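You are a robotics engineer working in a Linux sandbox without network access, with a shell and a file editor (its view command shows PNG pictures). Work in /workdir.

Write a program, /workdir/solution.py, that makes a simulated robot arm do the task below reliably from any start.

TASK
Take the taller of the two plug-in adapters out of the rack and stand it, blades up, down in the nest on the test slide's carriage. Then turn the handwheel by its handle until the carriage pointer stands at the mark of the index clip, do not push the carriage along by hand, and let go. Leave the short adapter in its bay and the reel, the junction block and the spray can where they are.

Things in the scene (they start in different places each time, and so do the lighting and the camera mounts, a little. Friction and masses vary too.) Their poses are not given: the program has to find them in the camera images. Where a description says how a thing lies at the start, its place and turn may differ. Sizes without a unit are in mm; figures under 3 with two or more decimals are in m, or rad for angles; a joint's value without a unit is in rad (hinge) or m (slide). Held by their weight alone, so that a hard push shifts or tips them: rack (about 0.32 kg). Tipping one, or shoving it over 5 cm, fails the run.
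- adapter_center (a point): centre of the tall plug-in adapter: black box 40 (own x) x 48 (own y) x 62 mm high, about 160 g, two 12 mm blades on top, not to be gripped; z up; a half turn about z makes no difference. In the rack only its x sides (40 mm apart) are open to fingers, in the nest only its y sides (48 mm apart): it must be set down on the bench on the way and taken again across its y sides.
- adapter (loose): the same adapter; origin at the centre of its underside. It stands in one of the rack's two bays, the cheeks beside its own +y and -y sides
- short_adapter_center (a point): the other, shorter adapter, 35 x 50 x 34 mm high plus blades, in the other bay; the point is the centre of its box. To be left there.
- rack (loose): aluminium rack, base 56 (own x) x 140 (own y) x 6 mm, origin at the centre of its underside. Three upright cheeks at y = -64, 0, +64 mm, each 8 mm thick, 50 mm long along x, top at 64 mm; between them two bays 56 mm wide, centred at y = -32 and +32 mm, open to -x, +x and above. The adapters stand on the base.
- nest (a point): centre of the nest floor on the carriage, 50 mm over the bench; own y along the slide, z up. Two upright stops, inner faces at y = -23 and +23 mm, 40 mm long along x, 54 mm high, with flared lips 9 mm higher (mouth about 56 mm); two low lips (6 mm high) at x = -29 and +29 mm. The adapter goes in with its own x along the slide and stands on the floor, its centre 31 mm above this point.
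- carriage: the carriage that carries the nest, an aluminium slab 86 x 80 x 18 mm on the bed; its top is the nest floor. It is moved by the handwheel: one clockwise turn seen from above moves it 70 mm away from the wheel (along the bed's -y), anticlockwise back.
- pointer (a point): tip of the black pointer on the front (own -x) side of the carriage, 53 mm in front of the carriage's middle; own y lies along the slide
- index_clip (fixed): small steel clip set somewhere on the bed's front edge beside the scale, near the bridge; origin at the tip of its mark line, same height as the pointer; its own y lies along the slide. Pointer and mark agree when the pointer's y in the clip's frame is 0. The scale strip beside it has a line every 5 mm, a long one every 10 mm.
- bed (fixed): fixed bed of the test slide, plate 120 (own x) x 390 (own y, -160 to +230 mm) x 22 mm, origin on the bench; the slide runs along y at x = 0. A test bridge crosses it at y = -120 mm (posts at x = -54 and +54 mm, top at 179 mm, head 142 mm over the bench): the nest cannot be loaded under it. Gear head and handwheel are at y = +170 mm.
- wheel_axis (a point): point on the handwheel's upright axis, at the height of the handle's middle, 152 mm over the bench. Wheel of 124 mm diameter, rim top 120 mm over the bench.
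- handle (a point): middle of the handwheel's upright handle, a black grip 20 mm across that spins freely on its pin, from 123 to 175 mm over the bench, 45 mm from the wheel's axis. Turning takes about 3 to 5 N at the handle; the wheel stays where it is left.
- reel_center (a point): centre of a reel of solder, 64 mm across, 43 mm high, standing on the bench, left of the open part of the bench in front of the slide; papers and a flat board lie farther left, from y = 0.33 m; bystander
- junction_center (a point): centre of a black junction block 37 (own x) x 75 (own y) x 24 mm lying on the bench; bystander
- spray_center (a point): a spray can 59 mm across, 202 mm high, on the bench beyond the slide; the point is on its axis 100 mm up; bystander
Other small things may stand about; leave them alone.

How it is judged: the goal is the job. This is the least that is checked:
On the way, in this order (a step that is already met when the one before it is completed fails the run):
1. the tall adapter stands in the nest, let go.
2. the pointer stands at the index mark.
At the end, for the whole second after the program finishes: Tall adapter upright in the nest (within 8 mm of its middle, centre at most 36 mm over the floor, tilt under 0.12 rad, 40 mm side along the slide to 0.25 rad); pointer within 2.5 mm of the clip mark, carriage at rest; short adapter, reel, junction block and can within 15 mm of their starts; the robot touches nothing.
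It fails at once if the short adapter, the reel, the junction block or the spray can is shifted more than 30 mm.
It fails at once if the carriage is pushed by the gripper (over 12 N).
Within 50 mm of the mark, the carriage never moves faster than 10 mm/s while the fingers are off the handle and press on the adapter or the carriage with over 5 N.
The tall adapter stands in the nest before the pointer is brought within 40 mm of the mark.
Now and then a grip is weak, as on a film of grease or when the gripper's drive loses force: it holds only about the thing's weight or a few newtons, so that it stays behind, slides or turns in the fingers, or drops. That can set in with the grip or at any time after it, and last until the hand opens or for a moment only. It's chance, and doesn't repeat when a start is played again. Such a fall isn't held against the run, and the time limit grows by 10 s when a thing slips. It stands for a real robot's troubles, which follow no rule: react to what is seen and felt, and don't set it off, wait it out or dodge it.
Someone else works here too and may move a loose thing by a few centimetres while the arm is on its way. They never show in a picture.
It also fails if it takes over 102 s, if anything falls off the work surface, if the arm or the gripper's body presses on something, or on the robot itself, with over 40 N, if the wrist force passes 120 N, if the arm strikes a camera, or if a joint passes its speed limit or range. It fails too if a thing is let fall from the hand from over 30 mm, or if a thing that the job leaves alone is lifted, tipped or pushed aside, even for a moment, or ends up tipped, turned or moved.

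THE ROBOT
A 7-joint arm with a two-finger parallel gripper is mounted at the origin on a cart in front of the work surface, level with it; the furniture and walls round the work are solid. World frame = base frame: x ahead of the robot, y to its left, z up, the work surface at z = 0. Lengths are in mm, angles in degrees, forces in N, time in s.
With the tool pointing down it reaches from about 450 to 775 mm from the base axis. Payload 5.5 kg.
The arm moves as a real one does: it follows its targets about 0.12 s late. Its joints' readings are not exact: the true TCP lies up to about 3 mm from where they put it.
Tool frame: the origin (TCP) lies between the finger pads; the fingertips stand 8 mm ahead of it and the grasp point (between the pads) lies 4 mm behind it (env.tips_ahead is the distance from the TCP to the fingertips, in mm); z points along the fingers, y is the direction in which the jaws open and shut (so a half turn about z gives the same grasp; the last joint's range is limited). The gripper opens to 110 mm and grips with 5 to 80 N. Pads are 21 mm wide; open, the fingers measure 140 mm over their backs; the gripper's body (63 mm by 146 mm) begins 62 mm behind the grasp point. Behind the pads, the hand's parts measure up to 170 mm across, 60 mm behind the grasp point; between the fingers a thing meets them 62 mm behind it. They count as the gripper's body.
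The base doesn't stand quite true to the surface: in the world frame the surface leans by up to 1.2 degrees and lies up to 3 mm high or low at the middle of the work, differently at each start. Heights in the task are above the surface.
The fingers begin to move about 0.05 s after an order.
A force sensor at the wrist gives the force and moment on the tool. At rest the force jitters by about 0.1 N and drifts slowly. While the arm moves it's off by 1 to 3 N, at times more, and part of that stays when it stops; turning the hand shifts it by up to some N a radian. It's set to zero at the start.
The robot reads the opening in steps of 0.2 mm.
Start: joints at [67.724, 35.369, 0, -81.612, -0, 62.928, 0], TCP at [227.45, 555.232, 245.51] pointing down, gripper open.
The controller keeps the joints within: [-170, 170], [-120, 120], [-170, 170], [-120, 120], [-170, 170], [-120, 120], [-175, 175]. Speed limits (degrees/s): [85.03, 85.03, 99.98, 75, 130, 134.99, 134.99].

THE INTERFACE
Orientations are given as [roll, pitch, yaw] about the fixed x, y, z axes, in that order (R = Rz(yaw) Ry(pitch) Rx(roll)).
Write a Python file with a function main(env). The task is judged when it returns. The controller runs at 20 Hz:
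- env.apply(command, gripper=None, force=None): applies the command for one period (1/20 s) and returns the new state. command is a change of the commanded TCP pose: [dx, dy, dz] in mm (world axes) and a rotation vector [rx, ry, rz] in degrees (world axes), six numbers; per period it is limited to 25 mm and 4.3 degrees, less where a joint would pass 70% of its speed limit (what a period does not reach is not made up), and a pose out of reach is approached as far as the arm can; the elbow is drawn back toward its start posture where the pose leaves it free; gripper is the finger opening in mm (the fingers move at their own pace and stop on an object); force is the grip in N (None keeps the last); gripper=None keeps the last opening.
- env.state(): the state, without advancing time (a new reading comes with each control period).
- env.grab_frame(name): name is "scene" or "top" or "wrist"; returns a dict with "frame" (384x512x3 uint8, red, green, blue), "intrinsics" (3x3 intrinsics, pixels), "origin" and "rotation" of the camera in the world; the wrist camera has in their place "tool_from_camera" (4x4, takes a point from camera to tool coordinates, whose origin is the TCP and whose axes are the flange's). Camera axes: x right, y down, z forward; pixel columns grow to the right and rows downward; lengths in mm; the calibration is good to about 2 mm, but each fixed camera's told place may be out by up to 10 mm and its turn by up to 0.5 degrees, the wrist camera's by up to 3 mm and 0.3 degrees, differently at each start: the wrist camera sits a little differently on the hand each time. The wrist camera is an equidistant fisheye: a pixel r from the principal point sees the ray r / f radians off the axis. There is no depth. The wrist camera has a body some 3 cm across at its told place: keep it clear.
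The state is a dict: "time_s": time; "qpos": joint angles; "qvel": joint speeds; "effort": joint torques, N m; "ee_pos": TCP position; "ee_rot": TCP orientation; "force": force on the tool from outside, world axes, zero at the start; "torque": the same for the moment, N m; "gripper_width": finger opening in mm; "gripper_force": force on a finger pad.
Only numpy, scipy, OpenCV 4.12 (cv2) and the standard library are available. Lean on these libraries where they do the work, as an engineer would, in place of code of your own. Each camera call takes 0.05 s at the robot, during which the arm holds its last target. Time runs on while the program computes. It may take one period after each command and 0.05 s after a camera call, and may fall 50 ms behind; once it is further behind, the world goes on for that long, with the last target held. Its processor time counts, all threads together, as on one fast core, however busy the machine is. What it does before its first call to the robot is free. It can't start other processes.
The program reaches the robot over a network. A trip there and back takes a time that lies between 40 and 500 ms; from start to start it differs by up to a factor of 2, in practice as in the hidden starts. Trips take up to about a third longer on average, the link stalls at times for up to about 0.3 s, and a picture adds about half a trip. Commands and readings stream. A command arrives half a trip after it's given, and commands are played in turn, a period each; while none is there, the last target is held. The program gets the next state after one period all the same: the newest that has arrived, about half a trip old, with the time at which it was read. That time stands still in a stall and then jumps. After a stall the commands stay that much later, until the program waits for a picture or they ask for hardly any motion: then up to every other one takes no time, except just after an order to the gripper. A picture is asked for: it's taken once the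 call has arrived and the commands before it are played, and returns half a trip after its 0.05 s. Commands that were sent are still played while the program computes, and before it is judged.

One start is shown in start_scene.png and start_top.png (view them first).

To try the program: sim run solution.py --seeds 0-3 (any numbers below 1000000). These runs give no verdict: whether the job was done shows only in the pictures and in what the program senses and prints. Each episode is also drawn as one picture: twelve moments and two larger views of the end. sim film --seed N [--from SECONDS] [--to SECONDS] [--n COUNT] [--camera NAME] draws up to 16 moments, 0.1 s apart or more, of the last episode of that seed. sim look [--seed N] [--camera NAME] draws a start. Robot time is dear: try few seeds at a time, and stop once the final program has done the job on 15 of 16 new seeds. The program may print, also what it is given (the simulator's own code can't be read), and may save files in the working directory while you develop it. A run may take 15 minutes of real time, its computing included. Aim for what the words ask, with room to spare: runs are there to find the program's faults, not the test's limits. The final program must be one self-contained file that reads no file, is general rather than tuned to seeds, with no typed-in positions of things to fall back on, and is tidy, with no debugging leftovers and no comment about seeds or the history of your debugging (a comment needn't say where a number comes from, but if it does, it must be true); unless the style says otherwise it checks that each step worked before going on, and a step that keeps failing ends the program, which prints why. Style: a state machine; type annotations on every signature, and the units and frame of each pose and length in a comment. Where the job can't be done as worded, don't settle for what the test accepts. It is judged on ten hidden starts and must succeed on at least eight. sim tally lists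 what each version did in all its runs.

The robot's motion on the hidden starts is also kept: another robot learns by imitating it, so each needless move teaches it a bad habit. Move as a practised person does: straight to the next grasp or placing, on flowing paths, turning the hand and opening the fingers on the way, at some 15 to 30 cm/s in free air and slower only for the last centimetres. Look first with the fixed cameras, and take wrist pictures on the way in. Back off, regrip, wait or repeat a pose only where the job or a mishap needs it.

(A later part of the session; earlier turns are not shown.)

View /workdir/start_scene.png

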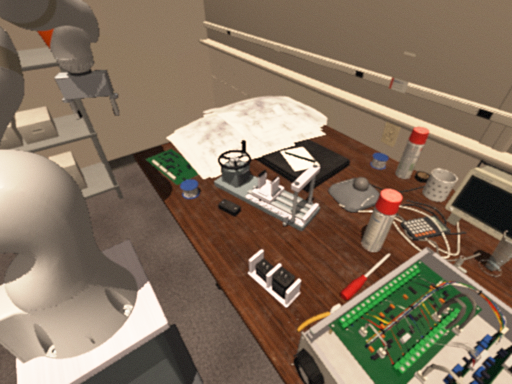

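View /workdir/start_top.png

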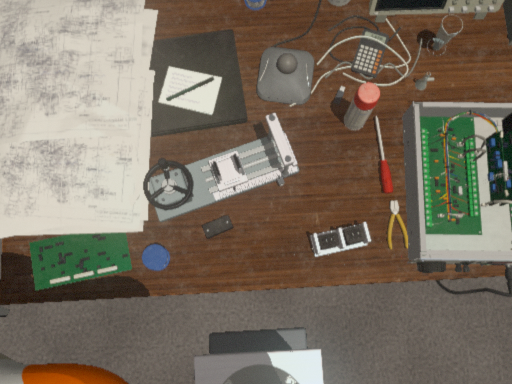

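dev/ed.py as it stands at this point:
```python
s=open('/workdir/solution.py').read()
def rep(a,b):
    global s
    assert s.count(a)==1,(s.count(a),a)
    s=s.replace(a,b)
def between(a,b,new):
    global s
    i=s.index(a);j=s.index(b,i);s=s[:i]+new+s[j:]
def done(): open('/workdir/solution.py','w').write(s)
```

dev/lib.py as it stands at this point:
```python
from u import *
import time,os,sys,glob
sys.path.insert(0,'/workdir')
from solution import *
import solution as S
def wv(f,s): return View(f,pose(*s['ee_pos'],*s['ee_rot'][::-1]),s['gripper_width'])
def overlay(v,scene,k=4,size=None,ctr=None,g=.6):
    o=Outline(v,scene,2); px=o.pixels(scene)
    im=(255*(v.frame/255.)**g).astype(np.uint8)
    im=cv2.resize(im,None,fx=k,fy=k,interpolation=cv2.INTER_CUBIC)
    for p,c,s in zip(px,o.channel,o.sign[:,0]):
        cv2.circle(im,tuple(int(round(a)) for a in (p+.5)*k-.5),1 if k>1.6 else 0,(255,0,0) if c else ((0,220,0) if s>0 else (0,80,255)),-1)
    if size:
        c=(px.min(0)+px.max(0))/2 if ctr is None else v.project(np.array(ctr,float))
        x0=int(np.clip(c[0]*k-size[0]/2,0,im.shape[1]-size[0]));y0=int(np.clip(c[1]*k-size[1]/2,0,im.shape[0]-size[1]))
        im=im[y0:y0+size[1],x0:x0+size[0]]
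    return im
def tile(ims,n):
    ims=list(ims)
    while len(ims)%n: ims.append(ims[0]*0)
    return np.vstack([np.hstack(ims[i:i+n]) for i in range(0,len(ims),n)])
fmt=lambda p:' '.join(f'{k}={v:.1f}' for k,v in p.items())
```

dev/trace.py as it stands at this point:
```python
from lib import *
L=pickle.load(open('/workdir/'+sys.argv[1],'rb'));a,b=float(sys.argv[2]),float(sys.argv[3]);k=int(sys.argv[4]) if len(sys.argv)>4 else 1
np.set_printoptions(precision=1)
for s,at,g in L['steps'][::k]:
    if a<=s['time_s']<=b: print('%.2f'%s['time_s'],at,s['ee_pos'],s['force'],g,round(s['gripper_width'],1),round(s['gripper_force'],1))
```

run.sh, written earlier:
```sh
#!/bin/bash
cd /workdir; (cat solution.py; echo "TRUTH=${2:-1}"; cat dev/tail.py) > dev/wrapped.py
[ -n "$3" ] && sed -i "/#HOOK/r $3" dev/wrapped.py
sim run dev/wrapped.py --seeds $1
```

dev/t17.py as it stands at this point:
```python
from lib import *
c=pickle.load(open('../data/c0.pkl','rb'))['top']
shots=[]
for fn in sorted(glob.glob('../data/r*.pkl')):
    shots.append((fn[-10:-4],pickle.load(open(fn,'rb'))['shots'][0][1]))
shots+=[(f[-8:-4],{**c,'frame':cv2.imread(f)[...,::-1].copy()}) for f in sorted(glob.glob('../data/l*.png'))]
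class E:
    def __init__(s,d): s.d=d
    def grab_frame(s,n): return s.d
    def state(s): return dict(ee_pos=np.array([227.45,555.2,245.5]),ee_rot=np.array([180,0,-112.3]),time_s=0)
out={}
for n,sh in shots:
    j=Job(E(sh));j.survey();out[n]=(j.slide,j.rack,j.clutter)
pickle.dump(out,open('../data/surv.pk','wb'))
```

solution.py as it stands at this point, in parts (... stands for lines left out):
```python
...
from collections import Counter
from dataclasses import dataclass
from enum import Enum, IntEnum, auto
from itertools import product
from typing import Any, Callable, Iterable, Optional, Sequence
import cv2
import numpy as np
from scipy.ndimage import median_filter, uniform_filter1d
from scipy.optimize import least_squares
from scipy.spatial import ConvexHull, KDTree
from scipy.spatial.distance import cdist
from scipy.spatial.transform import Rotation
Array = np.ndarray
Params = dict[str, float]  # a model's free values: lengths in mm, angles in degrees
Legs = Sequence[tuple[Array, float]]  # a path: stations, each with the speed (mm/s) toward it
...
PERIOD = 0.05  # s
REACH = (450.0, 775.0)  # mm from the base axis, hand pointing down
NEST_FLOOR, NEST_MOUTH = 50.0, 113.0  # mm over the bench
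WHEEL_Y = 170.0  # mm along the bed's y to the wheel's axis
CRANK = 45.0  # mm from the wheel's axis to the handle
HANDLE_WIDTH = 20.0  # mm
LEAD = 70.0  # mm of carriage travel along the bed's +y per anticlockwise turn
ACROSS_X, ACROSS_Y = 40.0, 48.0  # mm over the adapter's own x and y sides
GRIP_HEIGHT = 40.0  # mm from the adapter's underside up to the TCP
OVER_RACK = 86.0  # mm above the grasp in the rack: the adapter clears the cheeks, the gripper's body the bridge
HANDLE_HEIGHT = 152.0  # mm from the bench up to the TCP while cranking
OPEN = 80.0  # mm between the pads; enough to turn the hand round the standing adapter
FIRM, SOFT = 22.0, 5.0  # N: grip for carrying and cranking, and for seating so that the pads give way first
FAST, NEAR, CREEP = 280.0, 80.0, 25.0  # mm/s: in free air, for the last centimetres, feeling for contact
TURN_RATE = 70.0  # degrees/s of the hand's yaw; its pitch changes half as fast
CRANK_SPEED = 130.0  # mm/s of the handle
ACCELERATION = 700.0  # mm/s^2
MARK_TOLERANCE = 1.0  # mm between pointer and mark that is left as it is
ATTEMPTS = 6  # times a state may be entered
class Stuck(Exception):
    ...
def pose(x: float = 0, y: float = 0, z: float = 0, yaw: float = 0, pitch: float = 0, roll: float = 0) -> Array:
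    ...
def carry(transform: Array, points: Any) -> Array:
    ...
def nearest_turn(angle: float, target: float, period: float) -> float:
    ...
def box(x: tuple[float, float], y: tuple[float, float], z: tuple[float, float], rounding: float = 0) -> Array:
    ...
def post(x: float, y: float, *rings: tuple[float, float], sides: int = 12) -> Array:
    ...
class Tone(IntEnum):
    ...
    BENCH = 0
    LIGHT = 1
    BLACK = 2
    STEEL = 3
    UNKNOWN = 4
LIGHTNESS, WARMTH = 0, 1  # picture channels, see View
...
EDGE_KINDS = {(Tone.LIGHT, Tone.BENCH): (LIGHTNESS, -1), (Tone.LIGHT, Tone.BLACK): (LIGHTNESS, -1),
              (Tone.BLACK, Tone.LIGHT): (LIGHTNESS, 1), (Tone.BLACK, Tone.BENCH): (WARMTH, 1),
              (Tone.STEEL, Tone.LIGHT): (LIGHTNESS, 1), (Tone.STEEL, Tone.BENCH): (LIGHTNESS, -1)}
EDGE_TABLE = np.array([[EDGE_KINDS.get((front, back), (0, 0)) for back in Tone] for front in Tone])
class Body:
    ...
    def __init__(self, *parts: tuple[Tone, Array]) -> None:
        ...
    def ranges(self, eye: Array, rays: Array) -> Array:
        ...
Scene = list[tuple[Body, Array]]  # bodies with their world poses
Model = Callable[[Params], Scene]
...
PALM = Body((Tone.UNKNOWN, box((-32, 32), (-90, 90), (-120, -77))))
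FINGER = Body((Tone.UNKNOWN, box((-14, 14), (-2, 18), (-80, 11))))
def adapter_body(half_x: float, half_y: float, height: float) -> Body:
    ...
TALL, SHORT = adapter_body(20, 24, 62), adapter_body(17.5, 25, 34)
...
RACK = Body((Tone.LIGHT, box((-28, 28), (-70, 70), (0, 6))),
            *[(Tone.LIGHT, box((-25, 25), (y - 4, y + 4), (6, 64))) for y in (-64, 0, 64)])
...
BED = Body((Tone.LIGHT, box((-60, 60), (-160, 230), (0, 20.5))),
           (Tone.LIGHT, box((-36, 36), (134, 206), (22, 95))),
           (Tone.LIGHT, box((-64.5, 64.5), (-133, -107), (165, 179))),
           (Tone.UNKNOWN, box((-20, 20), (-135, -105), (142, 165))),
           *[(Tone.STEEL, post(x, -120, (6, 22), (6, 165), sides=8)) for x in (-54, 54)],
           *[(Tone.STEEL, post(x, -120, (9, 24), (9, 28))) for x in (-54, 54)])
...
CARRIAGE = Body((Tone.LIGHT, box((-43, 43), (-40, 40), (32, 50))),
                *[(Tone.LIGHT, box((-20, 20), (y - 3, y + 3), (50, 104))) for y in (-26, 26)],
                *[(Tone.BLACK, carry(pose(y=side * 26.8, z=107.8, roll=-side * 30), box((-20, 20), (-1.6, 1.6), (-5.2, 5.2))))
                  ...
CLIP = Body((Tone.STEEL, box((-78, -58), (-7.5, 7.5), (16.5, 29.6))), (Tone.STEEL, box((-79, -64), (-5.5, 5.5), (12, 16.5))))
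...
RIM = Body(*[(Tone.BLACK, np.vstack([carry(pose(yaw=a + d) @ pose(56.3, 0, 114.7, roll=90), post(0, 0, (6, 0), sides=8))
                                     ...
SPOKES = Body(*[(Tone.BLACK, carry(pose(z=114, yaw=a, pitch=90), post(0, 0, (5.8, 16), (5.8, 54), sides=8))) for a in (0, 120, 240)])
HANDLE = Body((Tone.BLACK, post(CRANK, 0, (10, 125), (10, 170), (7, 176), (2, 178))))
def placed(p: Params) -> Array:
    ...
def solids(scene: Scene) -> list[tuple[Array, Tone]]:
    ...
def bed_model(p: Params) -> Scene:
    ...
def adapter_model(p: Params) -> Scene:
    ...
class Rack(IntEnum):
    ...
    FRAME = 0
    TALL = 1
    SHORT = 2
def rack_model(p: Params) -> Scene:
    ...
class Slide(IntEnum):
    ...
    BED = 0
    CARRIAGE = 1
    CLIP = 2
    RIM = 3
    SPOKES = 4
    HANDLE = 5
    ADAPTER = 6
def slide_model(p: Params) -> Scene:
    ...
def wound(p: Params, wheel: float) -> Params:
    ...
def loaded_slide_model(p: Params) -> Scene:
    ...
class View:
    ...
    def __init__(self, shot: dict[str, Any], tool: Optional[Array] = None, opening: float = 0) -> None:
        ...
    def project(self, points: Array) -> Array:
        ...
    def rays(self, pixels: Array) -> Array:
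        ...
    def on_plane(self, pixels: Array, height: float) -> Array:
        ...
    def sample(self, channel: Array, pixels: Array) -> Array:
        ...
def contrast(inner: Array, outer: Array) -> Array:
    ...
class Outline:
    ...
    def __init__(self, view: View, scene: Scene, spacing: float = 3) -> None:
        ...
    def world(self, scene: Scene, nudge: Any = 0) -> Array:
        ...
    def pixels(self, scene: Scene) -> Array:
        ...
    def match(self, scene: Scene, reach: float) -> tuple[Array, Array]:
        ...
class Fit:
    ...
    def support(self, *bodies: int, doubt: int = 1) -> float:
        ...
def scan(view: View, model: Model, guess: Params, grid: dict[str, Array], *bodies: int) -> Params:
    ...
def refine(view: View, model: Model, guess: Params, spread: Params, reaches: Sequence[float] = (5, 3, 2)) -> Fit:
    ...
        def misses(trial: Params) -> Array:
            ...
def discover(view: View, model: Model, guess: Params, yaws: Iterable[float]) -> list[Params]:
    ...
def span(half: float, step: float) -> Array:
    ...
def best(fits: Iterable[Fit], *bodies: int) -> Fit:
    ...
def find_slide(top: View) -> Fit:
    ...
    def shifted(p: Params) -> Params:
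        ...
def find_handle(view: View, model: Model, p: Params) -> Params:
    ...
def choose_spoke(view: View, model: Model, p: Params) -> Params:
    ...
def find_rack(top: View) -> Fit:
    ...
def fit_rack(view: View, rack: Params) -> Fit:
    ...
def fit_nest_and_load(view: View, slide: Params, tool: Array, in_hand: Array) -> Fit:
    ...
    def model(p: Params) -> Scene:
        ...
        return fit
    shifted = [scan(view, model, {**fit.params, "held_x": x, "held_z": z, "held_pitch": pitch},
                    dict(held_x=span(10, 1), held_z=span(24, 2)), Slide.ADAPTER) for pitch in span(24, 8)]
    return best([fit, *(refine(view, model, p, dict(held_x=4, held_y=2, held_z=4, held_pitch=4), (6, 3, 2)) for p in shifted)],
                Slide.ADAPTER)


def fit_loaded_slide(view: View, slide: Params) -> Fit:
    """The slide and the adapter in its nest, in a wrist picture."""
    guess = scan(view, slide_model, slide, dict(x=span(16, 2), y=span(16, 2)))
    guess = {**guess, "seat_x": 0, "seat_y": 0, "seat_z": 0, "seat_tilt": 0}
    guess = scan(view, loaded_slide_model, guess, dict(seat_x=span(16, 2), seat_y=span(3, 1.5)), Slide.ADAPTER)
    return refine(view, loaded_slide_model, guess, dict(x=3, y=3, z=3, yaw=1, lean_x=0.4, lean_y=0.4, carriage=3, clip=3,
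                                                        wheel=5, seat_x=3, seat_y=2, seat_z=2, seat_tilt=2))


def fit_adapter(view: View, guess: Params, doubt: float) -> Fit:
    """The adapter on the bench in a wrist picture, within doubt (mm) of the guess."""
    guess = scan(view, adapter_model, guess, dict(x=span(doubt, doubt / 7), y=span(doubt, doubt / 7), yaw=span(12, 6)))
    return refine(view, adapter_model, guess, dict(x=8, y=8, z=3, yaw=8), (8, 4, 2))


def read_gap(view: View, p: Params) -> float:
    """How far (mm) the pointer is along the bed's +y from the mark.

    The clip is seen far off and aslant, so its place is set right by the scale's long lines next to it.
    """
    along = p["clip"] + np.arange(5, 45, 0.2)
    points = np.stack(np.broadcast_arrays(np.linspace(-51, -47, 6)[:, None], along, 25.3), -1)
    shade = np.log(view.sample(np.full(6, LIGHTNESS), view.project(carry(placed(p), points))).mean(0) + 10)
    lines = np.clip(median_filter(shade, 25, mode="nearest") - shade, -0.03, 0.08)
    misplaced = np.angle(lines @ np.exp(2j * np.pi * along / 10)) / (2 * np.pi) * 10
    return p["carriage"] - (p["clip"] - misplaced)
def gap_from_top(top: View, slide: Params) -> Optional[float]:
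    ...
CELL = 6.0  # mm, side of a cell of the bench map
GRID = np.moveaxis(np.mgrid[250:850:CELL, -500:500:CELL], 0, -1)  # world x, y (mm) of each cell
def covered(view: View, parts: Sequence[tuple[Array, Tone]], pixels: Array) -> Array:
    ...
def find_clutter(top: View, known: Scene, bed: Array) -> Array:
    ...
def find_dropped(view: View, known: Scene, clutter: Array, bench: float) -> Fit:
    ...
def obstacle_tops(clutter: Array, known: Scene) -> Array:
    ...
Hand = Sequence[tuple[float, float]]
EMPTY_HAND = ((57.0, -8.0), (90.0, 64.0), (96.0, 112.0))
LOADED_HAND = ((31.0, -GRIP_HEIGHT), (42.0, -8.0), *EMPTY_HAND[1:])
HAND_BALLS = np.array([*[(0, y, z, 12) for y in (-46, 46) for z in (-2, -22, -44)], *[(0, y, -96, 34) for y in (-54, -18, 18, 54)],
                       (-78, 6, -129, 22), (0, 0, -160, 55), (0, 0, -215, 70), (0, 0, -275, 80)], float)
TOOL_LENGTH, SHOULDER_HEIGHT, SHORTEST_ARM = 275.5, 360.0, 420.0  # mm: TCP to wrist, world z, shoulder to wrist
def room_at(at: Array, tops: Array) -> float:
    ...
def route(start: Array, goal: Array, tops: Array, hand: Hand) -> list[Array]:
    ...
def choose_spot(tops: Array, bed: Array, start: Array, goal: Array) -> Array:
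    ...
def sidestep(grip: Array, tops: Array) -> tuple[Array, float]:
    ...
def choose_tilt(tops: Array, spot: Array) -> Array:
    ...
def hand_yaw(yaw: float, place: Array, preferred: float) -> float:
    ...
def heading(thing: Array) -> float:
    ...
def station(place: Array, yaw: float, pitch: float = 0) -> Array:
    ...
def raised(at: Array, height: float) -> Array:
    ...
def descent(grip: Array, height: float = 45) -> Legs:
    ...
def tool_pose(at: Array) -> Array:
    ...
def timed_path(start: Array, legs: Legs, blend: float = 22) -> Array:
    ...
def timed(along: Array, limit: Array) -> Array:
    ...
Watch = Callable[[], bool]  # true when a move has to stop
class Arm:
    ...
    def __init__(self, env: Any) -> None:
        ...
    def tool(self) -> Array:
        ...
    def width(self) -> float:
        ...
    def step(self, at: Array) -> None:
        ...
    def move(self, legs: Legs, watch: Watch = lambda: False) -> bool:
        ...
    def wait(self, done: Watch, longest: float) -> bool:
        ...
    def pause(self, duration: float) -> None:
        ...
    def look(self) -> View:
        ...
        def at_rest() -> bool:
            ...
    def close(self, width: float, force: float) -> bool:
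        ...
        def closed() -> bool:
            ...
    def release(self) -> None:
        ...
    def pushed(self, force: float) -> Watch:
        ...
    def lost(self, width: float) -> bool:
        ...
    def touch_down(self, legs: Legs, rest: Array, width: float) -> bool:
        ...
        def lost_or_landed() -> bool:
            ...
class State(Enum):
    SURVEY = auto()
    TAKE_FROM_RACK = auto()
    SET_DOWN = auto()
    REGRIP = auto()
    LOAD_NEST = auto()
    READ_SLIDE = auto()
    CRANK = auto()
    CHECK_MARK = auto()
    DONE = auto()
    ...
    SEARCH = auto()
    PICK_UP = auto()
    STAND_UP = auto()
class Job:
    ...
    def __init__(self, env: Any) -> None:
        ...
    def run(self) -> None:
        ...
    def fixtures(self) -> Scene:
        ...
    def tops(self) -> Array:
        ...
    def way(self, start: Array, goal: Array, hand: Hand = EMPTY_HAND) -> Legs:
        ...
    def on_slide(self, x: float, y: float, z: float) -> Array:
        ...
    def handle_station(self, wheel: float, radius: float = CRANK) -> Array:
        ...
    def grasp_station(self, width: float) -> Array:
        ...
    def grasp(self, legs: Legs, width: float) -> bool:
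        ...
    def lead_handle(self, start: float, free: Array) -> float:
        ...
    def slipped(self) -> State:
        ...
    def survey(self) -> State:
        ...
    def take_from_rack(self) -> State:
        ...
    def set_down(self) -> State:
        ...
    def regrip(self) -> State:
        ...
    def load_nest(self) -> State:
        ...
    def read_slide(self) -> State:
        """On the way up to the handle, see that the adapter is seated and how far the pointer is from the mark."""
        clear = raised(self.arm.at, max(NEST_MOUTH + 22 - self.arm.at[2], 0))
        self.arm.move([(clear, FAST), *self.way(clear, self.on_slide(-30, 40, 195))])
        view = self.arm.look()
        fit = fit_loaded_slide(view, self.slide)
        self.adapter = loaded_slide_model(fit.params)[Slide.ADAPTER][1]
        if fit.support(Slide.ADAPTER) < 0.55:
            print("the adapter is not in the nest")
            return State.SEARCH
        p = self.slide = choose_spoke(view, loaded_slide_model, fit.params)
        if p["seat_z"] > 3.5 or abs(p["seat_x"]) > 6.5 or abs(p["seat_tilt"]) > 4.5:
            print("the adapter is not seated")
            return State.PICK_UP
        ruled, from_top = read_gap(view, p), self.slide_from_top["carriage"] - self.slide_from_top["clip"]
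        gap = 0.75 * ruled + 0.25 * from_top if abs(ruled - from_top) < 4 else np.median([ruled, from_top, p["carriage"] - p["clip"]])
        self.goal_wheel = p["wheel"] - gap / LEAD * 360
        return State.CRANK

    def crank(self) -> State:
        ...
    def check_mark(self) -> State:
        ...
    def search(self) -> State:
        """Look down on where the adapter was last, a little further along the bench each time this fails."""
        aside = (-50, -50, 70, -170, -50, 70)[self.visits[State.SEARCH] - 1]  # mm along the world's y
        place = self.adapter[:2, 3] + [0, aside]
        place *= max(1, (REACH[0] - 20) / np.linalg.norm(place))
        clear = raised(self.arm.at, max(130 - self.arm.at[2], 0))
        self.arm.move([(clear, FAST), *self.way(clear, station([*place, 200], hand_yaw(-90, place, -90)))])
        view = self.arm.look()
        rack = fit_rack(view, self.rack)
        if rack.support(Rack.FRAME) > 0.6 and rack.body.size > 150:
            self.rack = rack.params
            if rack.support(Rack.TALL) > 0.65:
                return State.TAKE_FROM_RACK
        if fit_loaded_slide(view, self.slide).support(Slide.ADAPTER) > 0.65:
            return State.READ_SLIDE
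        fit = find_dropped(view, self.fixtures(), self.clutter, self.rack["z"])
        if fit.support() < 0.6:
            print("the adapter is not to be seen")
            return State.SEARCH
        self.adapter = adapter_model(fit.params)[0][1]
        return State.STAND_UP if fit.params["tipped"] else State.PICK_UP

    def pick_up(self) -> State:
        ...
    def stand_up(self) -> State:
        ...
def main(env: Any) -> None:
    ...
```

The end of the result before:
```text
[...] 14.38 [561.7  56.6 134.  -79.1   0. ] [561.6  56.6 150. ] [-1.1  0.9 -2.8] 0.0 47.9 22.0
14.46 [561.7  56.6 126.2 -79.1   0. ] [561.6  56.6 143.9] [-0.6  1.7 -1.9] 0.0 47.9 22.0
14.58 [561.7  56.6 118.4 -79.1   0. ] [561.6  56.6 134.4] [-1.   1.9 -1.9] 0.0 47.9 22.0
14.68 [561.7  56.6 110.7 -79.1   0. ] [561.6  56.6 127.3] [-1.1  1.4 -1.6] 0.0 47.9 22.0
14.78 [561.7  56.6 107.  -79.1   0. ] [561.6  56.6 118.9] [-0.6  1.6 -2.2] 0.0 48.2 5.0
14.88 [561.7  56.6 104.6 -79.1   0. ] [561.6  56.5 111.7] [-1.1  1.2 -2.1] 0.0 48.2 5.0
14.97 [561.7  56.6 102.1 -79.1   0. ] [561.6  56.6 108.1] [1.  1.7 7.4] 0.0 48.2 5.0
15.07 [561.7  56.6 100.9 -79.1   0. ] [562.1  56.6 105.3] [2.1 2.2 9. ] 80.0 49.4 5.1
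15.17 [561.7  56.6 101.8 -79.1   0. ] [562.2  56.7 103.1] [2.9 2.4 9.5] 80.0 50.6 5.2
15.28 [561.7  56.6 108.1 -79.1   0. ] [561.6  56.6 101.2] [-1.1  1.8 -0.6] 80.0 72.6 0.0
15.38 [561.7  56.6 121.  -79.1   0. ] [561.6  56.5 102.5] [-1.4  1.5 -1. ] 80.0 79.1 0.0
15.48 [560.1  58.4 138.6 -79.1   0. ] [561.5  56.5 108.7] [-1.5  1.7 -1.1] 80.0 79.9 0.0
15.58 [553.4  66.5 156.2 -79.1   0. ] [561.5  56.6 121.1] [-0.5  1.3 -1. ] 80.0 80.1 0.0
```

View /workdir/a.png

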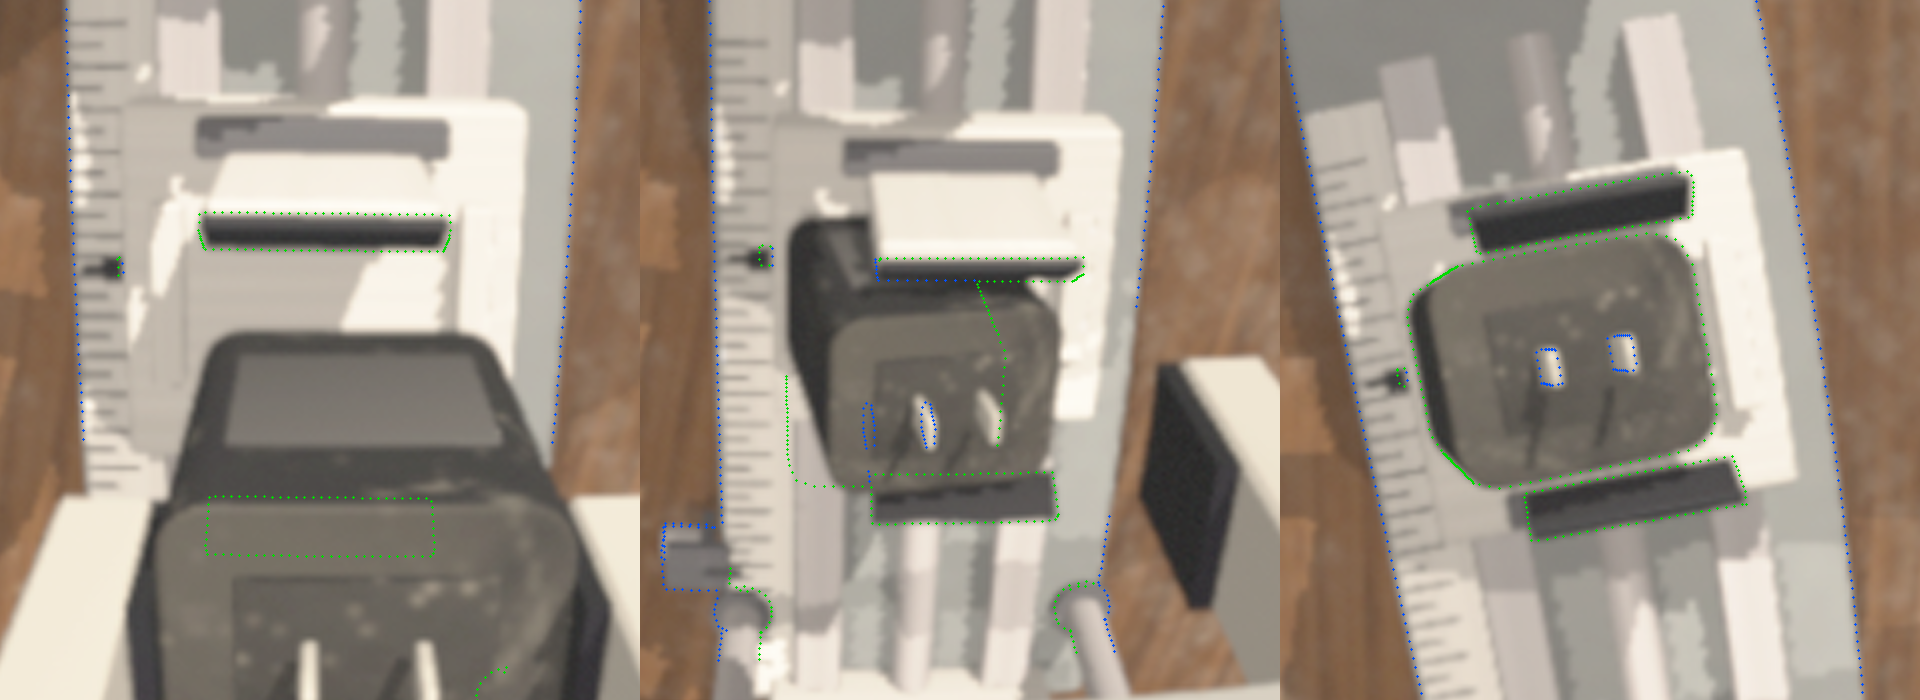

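```bash
cd /workdir/dev && python3 - <<'E'
from ed import *
between('def fit_loaded_slide(','def fit_adapter(','''def fit_loaded_slide(view: View, slide: Params) -> Fit:
    """The slide and the adapter in its nest, on the floor or propped on one of the low lips, in a wrist picture."""
    slide = scan(view, slide_model, slide, dict(x=span(16, 2), y=span(16, 2)))
    spread = dict(x=3, y=3, z=3, yaw=1, lean_x=0.4, lean_y=0.4, carriage=3, clip=3, wheel=5,
                  seat_x=3, seat_y=2, seat_z=2, seat_tilt=2)
    fits = []
    for lip in (0, -1, 1):
        guess = {**slide, "seat_x": 10 * lip, "seat_y": 0, "seat_z": 4 * abs(lip), "seat_tilt": -9 * lip}
        guess = scan(view, loaded_slide_model, guess, dict(seat_x=span(8, 2), seat_y=span(3, 1.5)), Slide.ADAPTER)
        fits.append(refine(view, loaded_slide_model, guess, spread))
        if fits[-1].support(Slide.ADAPTER) > 0.75:
            break
    return best(fits, Slide.ADAPTER)


def seated(p: Params) -> bool:
    """Whether the adapter stands upright on the nest's floor."""
    return p["seat_z"] < 3.5 and abs(p["seat_x"]) < 6.5 and abs(p["seat_tilt"]) < 4.5


''')
rep('''        if p["seat_z"] > 3.5 or abs(p["seat_x"]) > 6.5 or abs(p["seat_tilt"]) > 4.5:
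''','''        if not seated(p):
''')
rep('''        if fit_loaded_slide(view, self.slide).support(Slide.ADAPTER) > 0.65:
            return State.READ_SLIDE
''','''        nest = fit_loaded_slide(view, self.slide)
        if nest.support(Slide.ADAPTER) > 0.65:
            self.adapter = loaded_slide_model(nest.params)[Slide.ADAPTER][1]
            return State.READ_SLIDE if seated(nest.params) else State.PICK_UP
''')
done()
E
python3 - <<'E'
from lib import *
for fn in sorted(glob.glob('../data/r*.pkl'),key=os.path.getmtime):
    L=pickle.load(open(fn,'rb'));S_=L['shots']
    F=[x for x in L['fits'] if 'seat_x' in x[1] and S_[x[0]][0]=='wrist' and 185<S_[x[0]][2]['ee_pos'][2]<205]
    if not F: continue
    p=F[0][1];k=F[0][0];v=wv(*S_[k][1:]);f=fit_loaded_slide(v,p)
    print(fn[-10:-4],k,[round(float(f.params['seat_'+a]),1) for a in ('x','y','z','tilt')],'%.2f'%f.support(6),seated(f.params))
E
./run.sh 23 1 dev/hook.txt
```

```text
286039 4 [1.6, 0.4, 1.3, 0.0] 0.94 True
256860 4 [3.7, -2.6, 1.0, -0.1] 0.96 True
303453 4 [3.1, -2.9, 0.3, 0.5] 0.96 True
299705 4 [2.5, -1.9, 0.2, 0.3] 0.96 True
265152 4 [3.6, -3.1, -0.2, 0.2] 0.87 True
267684 4 [2.1, -3.0, -0.2, 0.2] 0.99 True
285383 4 [1.2, -1.8, -0.1, 0.4] 0.95 True
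259596 4 [1.7, -2.1, -0.0, 0.1] 0.99 True
267693 4 [1.8, -0.8, 0.7, 0.2] 0.99 True
291358 4 [1.0, -1.8, -0.1, -0.0] 0.99 True
278275 4 [1.1, -0.8, 0.1, 0.4] 0.92 True
242898 4 [1.8, -2.8, -0.6, 0.2] 0.99 True
245390 4 [1.2, -1.1, 0.4, 0.2] 0.95 True
299065 4 [1.4, -1.1, 0.1, 0.3] 0.99 True
247003 4 [2.2, -2.7, -0.0, 0.4] 0.99 True
257948 4 [1.5, -0.6, 0.4, 0.4] 0.89 True
259787 4 [1.0, -2.2, 0.1, 0.3] 0.79 True
294199 4 [1.2, -0.8, 0.0, 0.1] 0.99 True
231219 3 [0.0, 0.0, 0.0, 0.0] 0.00 True
300035 4 [1.0, -0.8, -0.5, 0.2] 0.95 True
253228 4 [1.5, -1.0, 0.1, 0.1] 0.99 True
291469 4 [1.0, -1.7, 0.5, 0.3] 0.96 True
271284 4 [0.0, 0.0, 0.0, 0.0] 0.00 True
307063 3 [0.0, 0.0, 0.0, 0.0] 0.00 True
272344 4 [1.7, -0.3, 0.5, -0.0] 0.89 True
293955 4 [5.4, -1.3, -0.2, 0.2] 0.99 True
255417 4 [-10.6, -0.4, 2.8, 9.8] 0.98 False
seed 23: ran (40.57 s, 1.51 s of it while the program computed)
  peaks (forces smoothed over 0.04 s; joint_speed as a share of its limit): {'wrist_N': 29.43, 'joint_speed': 0.53}
  printed:
      0.0 s  SURVEY
    data/r255417.pkl
      0.0 s  TAKE_FROM_RACK
      5.9 s  SET_DOWN
     10.2 s  REGRIP
     11.4 s  LOAD_NEST
     15.1 s  READ_SLIDE
    the adapter is not seated
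     16.4 s  PICK_UP
    the grasp missed
     18.5 s  SEARCH
     20.1 s  PICK_UP
     22.1 s  LOAD_NEST
    the adapter caught on the nest
     25.1 s  LOAD_NEST
     28.5 s  READ_SLIDE
    gaps 103.0179662522971 104.47065696230571 seat [1.1, -2.4, -0.1, 0.2]
     29.8 s  CRANK
     35.8 s  CHECK_MARK
    top gap -0.042415797808899924
    done 36.225
seed 23 drawn, picture: /workdir/pics/film_48_23.png
1 run
```

```bash
cd /workdir/dev && python3 trace.py data/r255417.pkl 17.4 28.5 2; python3 - <<'E'
from lib import *
ims=[]
L=pickle.load(open('../data/r255417.pkl','rb'))
for x in L['fits']:
    if x[0] in (3,4,5,6,7) and 'carriage' in x[1]: print('    ',x[0],fmt({a:b for a,b in x[1].items() if a not in('across','along')})[:260],x[3])
save('../a.png',tile([L['shots'][k][1]['frame'] for k in (3,4,5,6,7,8)],3))
E
```

View /workdir/a.png

```text
17.43 [564.3  54.4 140.3 -79.1   0. ] [563.7  54.9 153.8] [-0.5  1.3  0.1] 80.0 80.1 0.0
17.52 [564.3  54.4 126.1 -79.1   0. ] [564.3  54.6 150. ] [-0.9  1.3  1.1] 80.0 80.1 0.0
17.62 [564.3  54.4 116.9 -79.1   0. ] [564.4  54.5 141. ] [-0.6  1.3  2.2] 80.0 80.1 0.0
17.71 [564.3  54.4 109.2 -79.1   0. ] [564.4  54.5 130.5] [-1.   1.1 -0.4] 80.0 80.1 0.0
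17.82 [564.3  54.4 101.6 -79.1   0. ] [564.2  54.5 119.3] [-1.6  2.   0.2] 80.0 80.1 0.0
17.86 [564.3  54.4  98.3 -79.1   0. ] [564.2  54.5 115.7] [-1.4  1.8 -0.5] 80.0 80.1 0.0
18.01 [564.3  54.4  98.3 -79.1   0. ] [564.2  54.5 104.2] [-0.3  1.7 -0.7] 0.0 80.1 0.0
18.12 [564.3  54.4  98.3 -79.1   0. ] [564.1  54.4  99.9] [-1.1  1.8 -0.5] 0.0 80.1 0.0
18.21 [564.3  54.4  98.3 -79.1   0. ] [564.2  54.4  98.9] [-1.   1.5 -0.3] 0.0 80.1 0.0
18.32 [564.3  54.4  98.3 -79.1   0. ] [564.2  54.5  98.4] [-0.9  1.5 -0.3] 0.0 57.1 0.0
18.41 [564.3  54.4  98.3 -79.1   0. ] [564.4  54.5  98.5] [-0.7  1.9  3.5] 0.0 51.1 21.5
18.52 [564.3  54.4  98.3 -79.1   0. ] [564.4  54.5  98.5] [-0.8  1.6  3.4] 80.0 51.1 21.5
18.62 [564.3  54.4  99.3 -79.1   0. ] [564.4  54.5  98.5] [-0.9  1.5  3.5] 80.0 51.1 21.5
18.72 [564.3  54.4 106.  -79.1   0. ] [564.4  54.5  98.5] [-0.8  1.6  3.4] 80.0 51.1 21.5
18.82 [564.3  54.4 119.7 -79.1   0. ] [564.3  54.5  98.4] [-0.9  1.4 -0.3] 80.0 71.4 0.0
18.92 [563.9  51.6 139.5 -79.7   0. ] [564.2  54.4  99.4] [-0.8  1.4 -1.1] 80.0 78.6 0.0
19.02 [562.8  42.1 163.5 -81.7   0. ] [564.1  54.4 105. ] [-0.9  1.6 -1.6] 80.0 79.9 0.0
19.12 [561.8  33.2 184.9 -83.6   0. ] [564.1  54.3 117.1] [ 0.1  0.7 -1.5] 80.0 80.1 0.0
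19.18 [561.1  26.7 199.9 -84.9   0. ] [564.1  53.2 128.7] [-1.2  2.7 -0.8] 80.0 80.1 0.0
19.32 [560.   17.5 206.2 -86.9   0. ] [563.2  44.1 157.9] [-0.8  1.   0.1] 80.0 80.1 0.0
19.41 [558.8   7.1 204.3 -89.1   0. ] [562.4  36.  177.9] [-0.3  1.7  0.4] 80.0 80.1 0.0
19.52 [558.4   3.4 200.6 -89.9   0. ] [561.5  28.1 195.7] [-0.2  1.8  2.2] 80.0 80.1 0.0
19.62 [558.3   2.9 200.  -90.    0. ] [560.4  18.5 204.2] [-0.8  1.7  2.7] 80.0 80.1 0.0
20.16 [558.3   2.9 200.  -90.    0. ] [558.3   2.9 200. ] [-0.7  1.2 -0.2] 80.0 80.1 0.0
20.29 [558.6   4.6 202.  -89.6   0. ] [558.3   2.9 200. ] [-0.7  1.4  0.2] 80.0 80.1 0.0
20.38 [559.5  10.9 206.  -88.3   0. ] [558.3   3.1 200.2] [-0.4  1.   0.3] 80.0 80.1 0.0
20.49 [561.1  22.7 204.7 -85.9   0. ] [558.5   4.5 201.8] [-0.3 -0.   0. ] 80.0 80.1 0.0
20.59 [562.4  31.4 194.8 -84.    0. ] [559.4  10.  204.9] [-0.7 -0.3  0.9] 80.0 80.1 0.0
20.69 [563.7  40.8 178.5 -82.1   0. ] [561.   20.  204.3] [-0.5  1.6  2.1] 80.0 80.1 0.0
20.77 [564.9  48.7 164.9 -80.4   0. ] [562.1  27.9 198.2] [-0.8  2.6  2.5] 80.0 80.1 0.0
20.86 [565.5  53.5 156.7 -79.4   0. ] [563.2  35.4 187.3] [-1.1  1.1  1.1] 80.0 80.1 0.0
20.98 [565.8  55.1 153.9 -79.1   0. ] [564.4  45.5 170.4] [-0.4  1.7 -0.4] 80.0 80.1 0.0
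21.09 [565.8  55.1 150.7 -79.1   0. ] [565.3  52.1 159.1] [-0.6  2.5 -0.9] 80.0 80.1 0.0
21.16 [565.8  55.1 140.9 -79.1   0. ] [565.5  54.  155.8] [-1.2  2.1 -0.8] 80.0 80.1 0.0
21.28 [565.8  55.1 126.7 -79.1   0. ] [565.8  55.  151.5] [-1.1  1.6  0.8] 80.0 80.1 0.0
21.39 [565.8  55.1 117.5 -79.1   0. ] [566.   55.1 142.6] [-1.1  1.1  1.3] 80.0 80.1 0.0
21.49 [565.8  55.1 109.8 -79.1   0. ] [565.9  55.1 130.1] [-0.5  1.4  0.1] 80.0 80.1 0.0
21.56 [565.8  55.1 102.2 -79.1   0. ] [565.8  55.1 122.9] [-1.4  1.3 -1.3] 80.0 80.1 0.0
21.68 [565.8  55.1  98.9 -79.1   0. ] [565.8  55.1 112.3] [-1.5  1.1 -0.2] 80.0 80.1 0.0
21.76 [565.8  55.1  98.9 -79.1   0. ] [565.8  55.1 106.5] [-1.   1.3 -0.9] 0.0 80.1 0.0
21.88 [565.8  55.1  98.9 -79.1   0. ] [565.7  55.1 100.5] [-1.1  1.4 -0.8] 0.0 80.1 0.0
21.98 [565.8  55.1  98.9 -79.1   0. ] [565.7  55.1  99.1] [-1.   1.4 -0.1] 0.0 62.9 0.0
22.09 [565.8  55.1  98.9 -79.1   0. ] [565.9  55.1  99.1] [-1.1  1.3  4.8] 0.0 50.8 21.6
22.15 [565.8  55.1  99.8 -79.1   0. ] [565.9  55.1  99.1] [-1.1  1.6  5. ] 0.0 50.8 21.6
22.27 [565.8  55.1 106.3 -79.1   0. ] [565.9  55.1  99.1] [-1.1  1.3  4.9] 0.0 50.8 21.6
22.38 [565.8  55.1 119.4 -79.1   0. ] [565.7  55.1  99.6] [-0.9  1.9 -2.7] 0.0 50.8 21.2
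22.49 [565.9  55.1 138.7 -79.1   0. ] [565.6  55.  105.3] [-1.2  1.7 -3.7] 0.0 50.8 21.2
22.59 [566.   55.1 158.3 -79.1   0. ] [565.6  55.1 116.9] [-1.6  2.  -3.9] 0.0 50.8 21.2
22.69 [568.2  55.7 170.5 -79.1   0. ] [565.8  55.1 134.4] [-1.8  2.4 -2.4] 0.0 50.8 21.2
22.76 [571.3  56.6 175.5 -79.1   0. ] [566.   55.1 147.4] [-1.9  1.7 -1.2] 0.0 50.8 21.2
22.88 [571.8  56.7 176.2 -79.1   0. ] [567.8  55.5 166.1] [-1.   1.3 -0.3] 0.0 50.8 21.2
23.77 [571.8  56.7 176.2 -79.1   0. ] [571.7  56.7 176.1] [-1.   1.8 -2. ] 0.0 50.8 21.2
23.88 [571.9  57.1 175.8 -79.1  -0.9] [571.7  56.7 176.1] [-1.   1.5 -2.3] 0.0 50.8 21.2
23.98 [572.1  58.2 174.9 -79.1  -3.4] [571.8  56.7 176. ] [-0.7  1.  -2.1] 0.0 50.8 21.2
24.07 [572.5  59.7 173.7 -79.1  -6.9] [571.9  57.  175.6] [-1.   0.  -1.2] 0.0 50.8 21.2
24.18 [572.9  61.2 172.4 -79.1 -10.4] [572.1  58.1 174.5] [-0.2  1.  -1.5] 0.0 50.8 21.2
24.27 [573.2  62.7 171.2 -79.1 -13.9] [572.4  59.7 173.3] [-0.7  1.5 -2.2] 0.0 50.8 21.2
24.38 [573.6  64.2 169.9 -79.1 -17.3] [572.7  61.2 172.2] [-1.   1.5 -1.9] 0.0 50.8 21.2
24.47 [573.9  65.8 168.7 -79.1 -20.8] [573.   62.4 171.1] [-1.2  1.6 -2.5] 0.0 50.8 21.2
24.57 [574.2  67.  165.6 -79.  -23.6] [573.4  64.1 169.7] [-0.7  0.9 -2.3] 0.0 50.8 21.2
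24.68 [574.3  67.3 157.9 -79.  -24.4] [573.8  65.8 168.2] [-0.8  1.8 -1.8] 0.0 50.8 21.2
24.77 [574.3  67.3 150.  -79.  -24.4] [574.1  67.1 164.8] [-0.7  2.3 -1.8] 0.0 50.8 21.2
24.88 [574.3  67.3 142.  -79.  -24.4] [574.2  67.5 157.4] [-0.8  0.7 -2.8] 0.0 50.8 21.2
24.98 [574.3  67.3 134.1 -79.  -24.4] [574.3  67.4 150.3] [-0.7  0.7 -2.3] 0.0 50.8 21.2
25.08 [574.3  67.3 126.1 -79.  -24.4] [574.5  67.9 141.9] [-3.6 13.4  9.9] 0.0 50.3 21.5
25.17 [574.3  67.3 123.  -79.  -24.4] [574.6  68.2 135.4] [-6.3 19.5 15.6] 0.0 48.2 21.7
25.28 [574.3  67.3 129.4 -79.  -24.4] [574.7  67.  127.1] [ 0.6 -6.2 29.8] 0.0 47.9 22.0
25.38 [574.3  67.3 142.3 -79.  -24.3] [574.8  66.5 125.5] [ 7.6 -9.7 -4.7] 0.0 47.9 22.0
25.48 [574.3  67.1 158.7 -79.  -23.8] [574.2  67.  130.1] [-1.3  1.7 -4.6] 0.0 47.9 22.0
25.58 [574.2  66.6 168.7 -79.  -22.7] [574.2  67.4 143.4] [-1.4  1.1 -4.4] 0.0 47.9 22.0
25.68 [573.9  65.5 171.6 -79.  -20. ] [574.3  67.2 156.9] [-1.   1.9 -1.6] 0.0 47.9 22.0
25.78 [573.7  64.1 172.4 -79.  -16.7] [574.2  66.8 167.4] [-1.5  2.1 -1.1] 0.0 47.9 22.0
25.88 [573.4  62.7 173.2 -79.  -13.3] [573.9  65.8 170.7] [-1.6  2.4 -2.6] 0.0 47.9 22.0
25.98 [573.1  61.3 173.9 -79.   -9.9] [573.5  64.1 172. ] [-1.2  1.4 -3. ] 0.0 47.9 22.0
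26.08 [572.8  59.9 174.7 -79.   -6.6] [573.2  62.6 172.9] [-1.4  0.9 -2.7] 0.0 47.9 22.0
26.18 [572.5  58.5 175.5 -79.   -3.2] [573.   61.3 173.6] [-1.3  1.7 -2.2] 0.0 47.9 22.0
26.28 [572.3  57.5 176.  -79.   -0.8] [572.6  60.2 174.3] [-1.1  1.9 -1.9] 0.0 47.9 22.0
26.38 [572.2  57.1 176.2 -79.    0. ] [572.4  58.9 174.9] [-0.6  1.5 -2.1] 0.0 47.9 22.0
26.48 [572.2  57.1 176.2 -79.    0. ] [572.3  57.5 175.7] [-1.1  0.6 -1.3] 0.0 47.9 22.0
26.93 [572.2  57.  175.3 -79.    0. ] [572.2  57.1 176.1] [-1.   1.7 -1.9] 0.0 47.9 22.0
27.02 [572.2  55.8 168.6 -79.    0. ] [572.2  57.1 176. ] [-1.2  2.1 -1.6] 0.0 47.9 22.0
27.12 [572.2  55.1 160.3 -79.    0. ] [572.3  56.8 174.3] [-1.3  1.8 -0. ] 0.0 47.9 22.0
27.23 [572.2  55.  152.3 -79.    0. ] [572.3  55.8 167.9] [-1.1  1.2 -1.5] 0.0 47.9 22.0
27.30 [572.2  55.  144.4 -79.    0. ] [572.2  55.3 162. ] [-1.4  2.  -1.3] 0.0 47.9 22.0
27.42 [572.2  55.  136.4 -79.    0. ] [572.1  55.  152.8] [-1.3  1.4 -1.9] 0.0 47.9 22.0
27.52 [572.2  55.  128.5 -79.    0. ] [572.1  55.  144.8] [-1.2  1.6 -1.5] 0.0 47.9 22.0
27.61 [572.2  55.  120.6 -79.    0. ] [572.1  55.  137.6] [-1.1  1.6 -1.8] 0.0 47.9 22.0
27.71 [572.2  55.  112.6 -79.    0. ] [572.1  55.  129.9] [-0.8  1.8 -1.3] 0.0 47.9 22.0
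27.82 [572.2  55.  104.7 -79.    0. ] [572.1  55.  121. ] [-0.9  1.7 -1.5] 0.0 47.9 22.0
27.92 [572.2  55.   97.9 -79.    0. ] [572.1  54.9 113.8] [-1.7  2.1 -2. ] 0.0 47.9 22.0
28.00 [572.2  55.   95.2 -79.    0. ] [572.1  55.  107.2] [-0.5  1.3 -2.1] 0.0 47.9 5.0
28.12 [572.2  55.   92.7 -79.    0. ] [572.   54.9  99.3] [-0.9  1.4 -3. ] 0.0 47.9 5.0
28.23 [572.2  55.   90.2 -79.    0. ] [572.   55.   95.5] [-0.7  3.  -1.6] 0.0 47.9 5.0
28.32 [572.2  55.   87.7 -79.    0. ] [572.1  55.1  92.8] [-1.5  4.3 -1.3] 0.0 47.9 5.0
28.43 [572.2  55.   85.7 -79.    0. ] [572.3  55.1  90.5] [-1.7  2.4  6.4] 80.0 47.9 5.0
     3 x=575.5 y=51.8 z=5.2 yaw=10.9 lean_x=-0.7 lean_y=-0.8 carriage=3.7 clip=-100.4 wheel=278.6 held_x=2.3 held_y=11.6 held_z=-46.5 held_pitch=0.0 [0.79, 0.85, 0.0, 0.86, 0.0, 0.85, 0.96]
     4 x=575.0 y=51.9 z=5.2 yaw=10.9 lean_x=-0.5 lean_y=-0.8 carriage=3.5 clip=-101.2 wheel=278.6 held_x=2.3 held_y=11.6 held_z=-46.5 held_pitch=0.0 seat_x=-10.3 seat_y=0.1 seat_z=3.4 seat_tilt=9.6 [0.85, 0.75, 0.82, 0.87, 0.76, 0.67, 0.99]
     4 x=575.0 y=51.9 z=5.2 yaw=10.9 lean_x=-0.5 lean_y=-0.8 carriage=3.5 clip=-101.2 wheel=278.6 held_x=2.3 held_y=11.6 held_z=-46.5 held_pitch=0.0 seat_x=-10.3 seat_y=0.1 seat_z=3.4 seat_tilt=9.6 [0.84, 0.75, 0.86, 0.86, 0.77, 0.67, 0.99]
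     4 x=575.0 y=51.9 z=5.2 yaw=10.9 lean_x=-0.5 lean_y=-0.8 carriage=3.5 clip=-101.2 wheel=398.6 held_x=2.3 held_y=11.6 held_z=-46.5 held_pitch=0.0 seat_x=-10.3 seat_y=0.1 seat_z=3.4 seat_tilt=9.6 [0.83, 0.75, 0.86, 0.81, 0.71, 0.0, 0.99]
     4 x=575.0 y=51.9 z=5.2 yaw=10.9 lean_x=-0.5 lean_y=-0.8 carriage=3.5 clip=-101.2 wheel=518.6 held_x=2.3 held_y=11.6 held_z=-46.5 held_pitch=0.0 seat_x=-10.3 seat_y=0.1 seat_z=3.4 seat_tilt=9.6 [0.83, 0.75, 0.86, 0.81, 0.71, 0.2, 0.99]
     5 x=575.6 y=51.2 z=4.3 yaw=10.9 lean_x=-0.6 lean_y=-1.0 carriage=3.5 clip=-101.2 wheel=278.6 held_x=2.3 held_y=11.6 held_z=-46.5 held_pitch=0.0 seat_x=-9.0 seat_y=1.0 seat_z=4.9 seat_tilt=9.3 [0.76, 0.81, 0.87, 0.0, 0.0, 0.0, 0.88]
     6 x=575.3 y=51.9 z=5.3 yaw=11.0 lean_x=-0.6 lean_y=-0.8 carriage=3.6 clip=-101.2 wheel=278.6 held_x=-0.9 held_y=-3.0 held_z=-38.6 held_pitch=0.0 seat_x=-10.3 seat_y=0.1 seat_z=3.4 seat_tilt=9.6 [0.99, 0.81, 0.0, 0.89, 0.67, 0.91, 0.31]
     6 x=575.3 y=51.9 z=5.3 yaw=11.0 lean_x=-0.6 lean_y=-0.8 carriage=3.6 clip=-101.2 wheel=278.6 held_x=2.4 held_y=-3.5 held_z=-41.4 held_pitch=-25.2 seat_x=-10.3 seat_y=0.1 seat_z=3.4 seat_tilt=9.6 [0.96, 0.81, 0.0, 0.9, 0.67, 0.91, 0.3]
     6 x=575.3 y=51.9 z=5.3 yaw=11.0 lean_x=-0.6 lean_y=-0.8 carriage=3.6 clip=-101.2 wheel=278.6 held_x=-6.2 held_y=-3.9 held_z=-40.1 held_pitch=-10.0 seat_x=-10.3 seat_y=0.1 seat_z=3.4 seat_tilt=9.6 [0.76, 0.81, 0.0, 0.9, 0.67, 0.91, 0.41]
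     6 x=575.3 y=51.9 z=5.3 yaw=11.0 lean_x=-0.6 lean_y=-0.8 carriage=3.6 clip=-101.2 wheel=278.6 held_x=-6.2 held_y=-3.8 held_z=-38.3 held_pitch=-10.1 seat_x=-10.3 seat_y=0.1 seat_z=3.4 seat_tilt=9.6 [0.96, 0.81, 0.0, 0.9, 0.67, 0.91, 0.44]
     6 x=575.3 y=51.9 z=5.3 yaw=11.0 lean_x=-0.6 lean_y=-0.8 carriage=3.6 clip=-101.2 wheel=278.6 held_x=-6.2 held_y=-3.9 held_z=-40.6 held_pitch=-9.9 seat_x=-10.3 seat_y=0.1 seat_z=3.4 seat_tilt=9.6 [0.75, 0.81, 0.0, 0.9, 0.67, 0.91, 0.43]
     6 x=575.3 y=51.9 z=5.3 yaw=11.0 lean_x=-0.6 lean_y=-0.8 carriage=3.6 clip=-101.2 wheel=278.6 held_x=6.2 held_y=-3.3 held_z=-39.3 held_pitch=12.7 seat_x=-10.3 seat_y=0.1 seat_z=3.4 seat_tilt=9.6 [0.99, 0.81, 0.0, 0.9, 0.67, 0.91, 0.38]
     6 x=575.3 y=51.9 z=5.3 yaw=11.0 lean_x=-0.6 lean_y=-0.8 carriage=3.6 clip=-101.2 wheel=278.6 held_x=9.2 held_y=-3.4 held_z=-40.8 held_pitch=16.2 seat_x=-10.3 seat_y=0.1 seat_z=3.4 seat_tilt=9.6 [0.97, 0.81, 0.0, 0.9, 0.67, 0.91, 0.46]
     6 x=575.3 y=51.9 z=5.3 yaw=11.0 lean_x=-0.6 lean_y=-0.8 carriage=3.6 clip=-101.2 wheel=278.6 held_x=10.7 held_y=-3.0 held_z=-37.3 held_pitch=24.4 seat_x=-10.3 seat_y=0.1 seat_z=3.4 seat_tilt=9.6 [0.99, 0.81, 0.0, 0.9, 0.67, 0.91, 0.47]
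     7 x=575.2 y=52.0 z=5.2 yaw=11.0 lean_x=-0.6 lean_y=-0.8 carriage=3.5 clip=-101.2 wheel=277.6 held_x=-1.2 held_y=1.4 held_z=-35.9 held_pitch=0.0 seat_x=-10.3 seat_y=0.1 seat_z=3.4 seat_tilt=9.6 [0.99, 0.83, 0.0, 0.86, 0.0, 0.93, 0.78]
```

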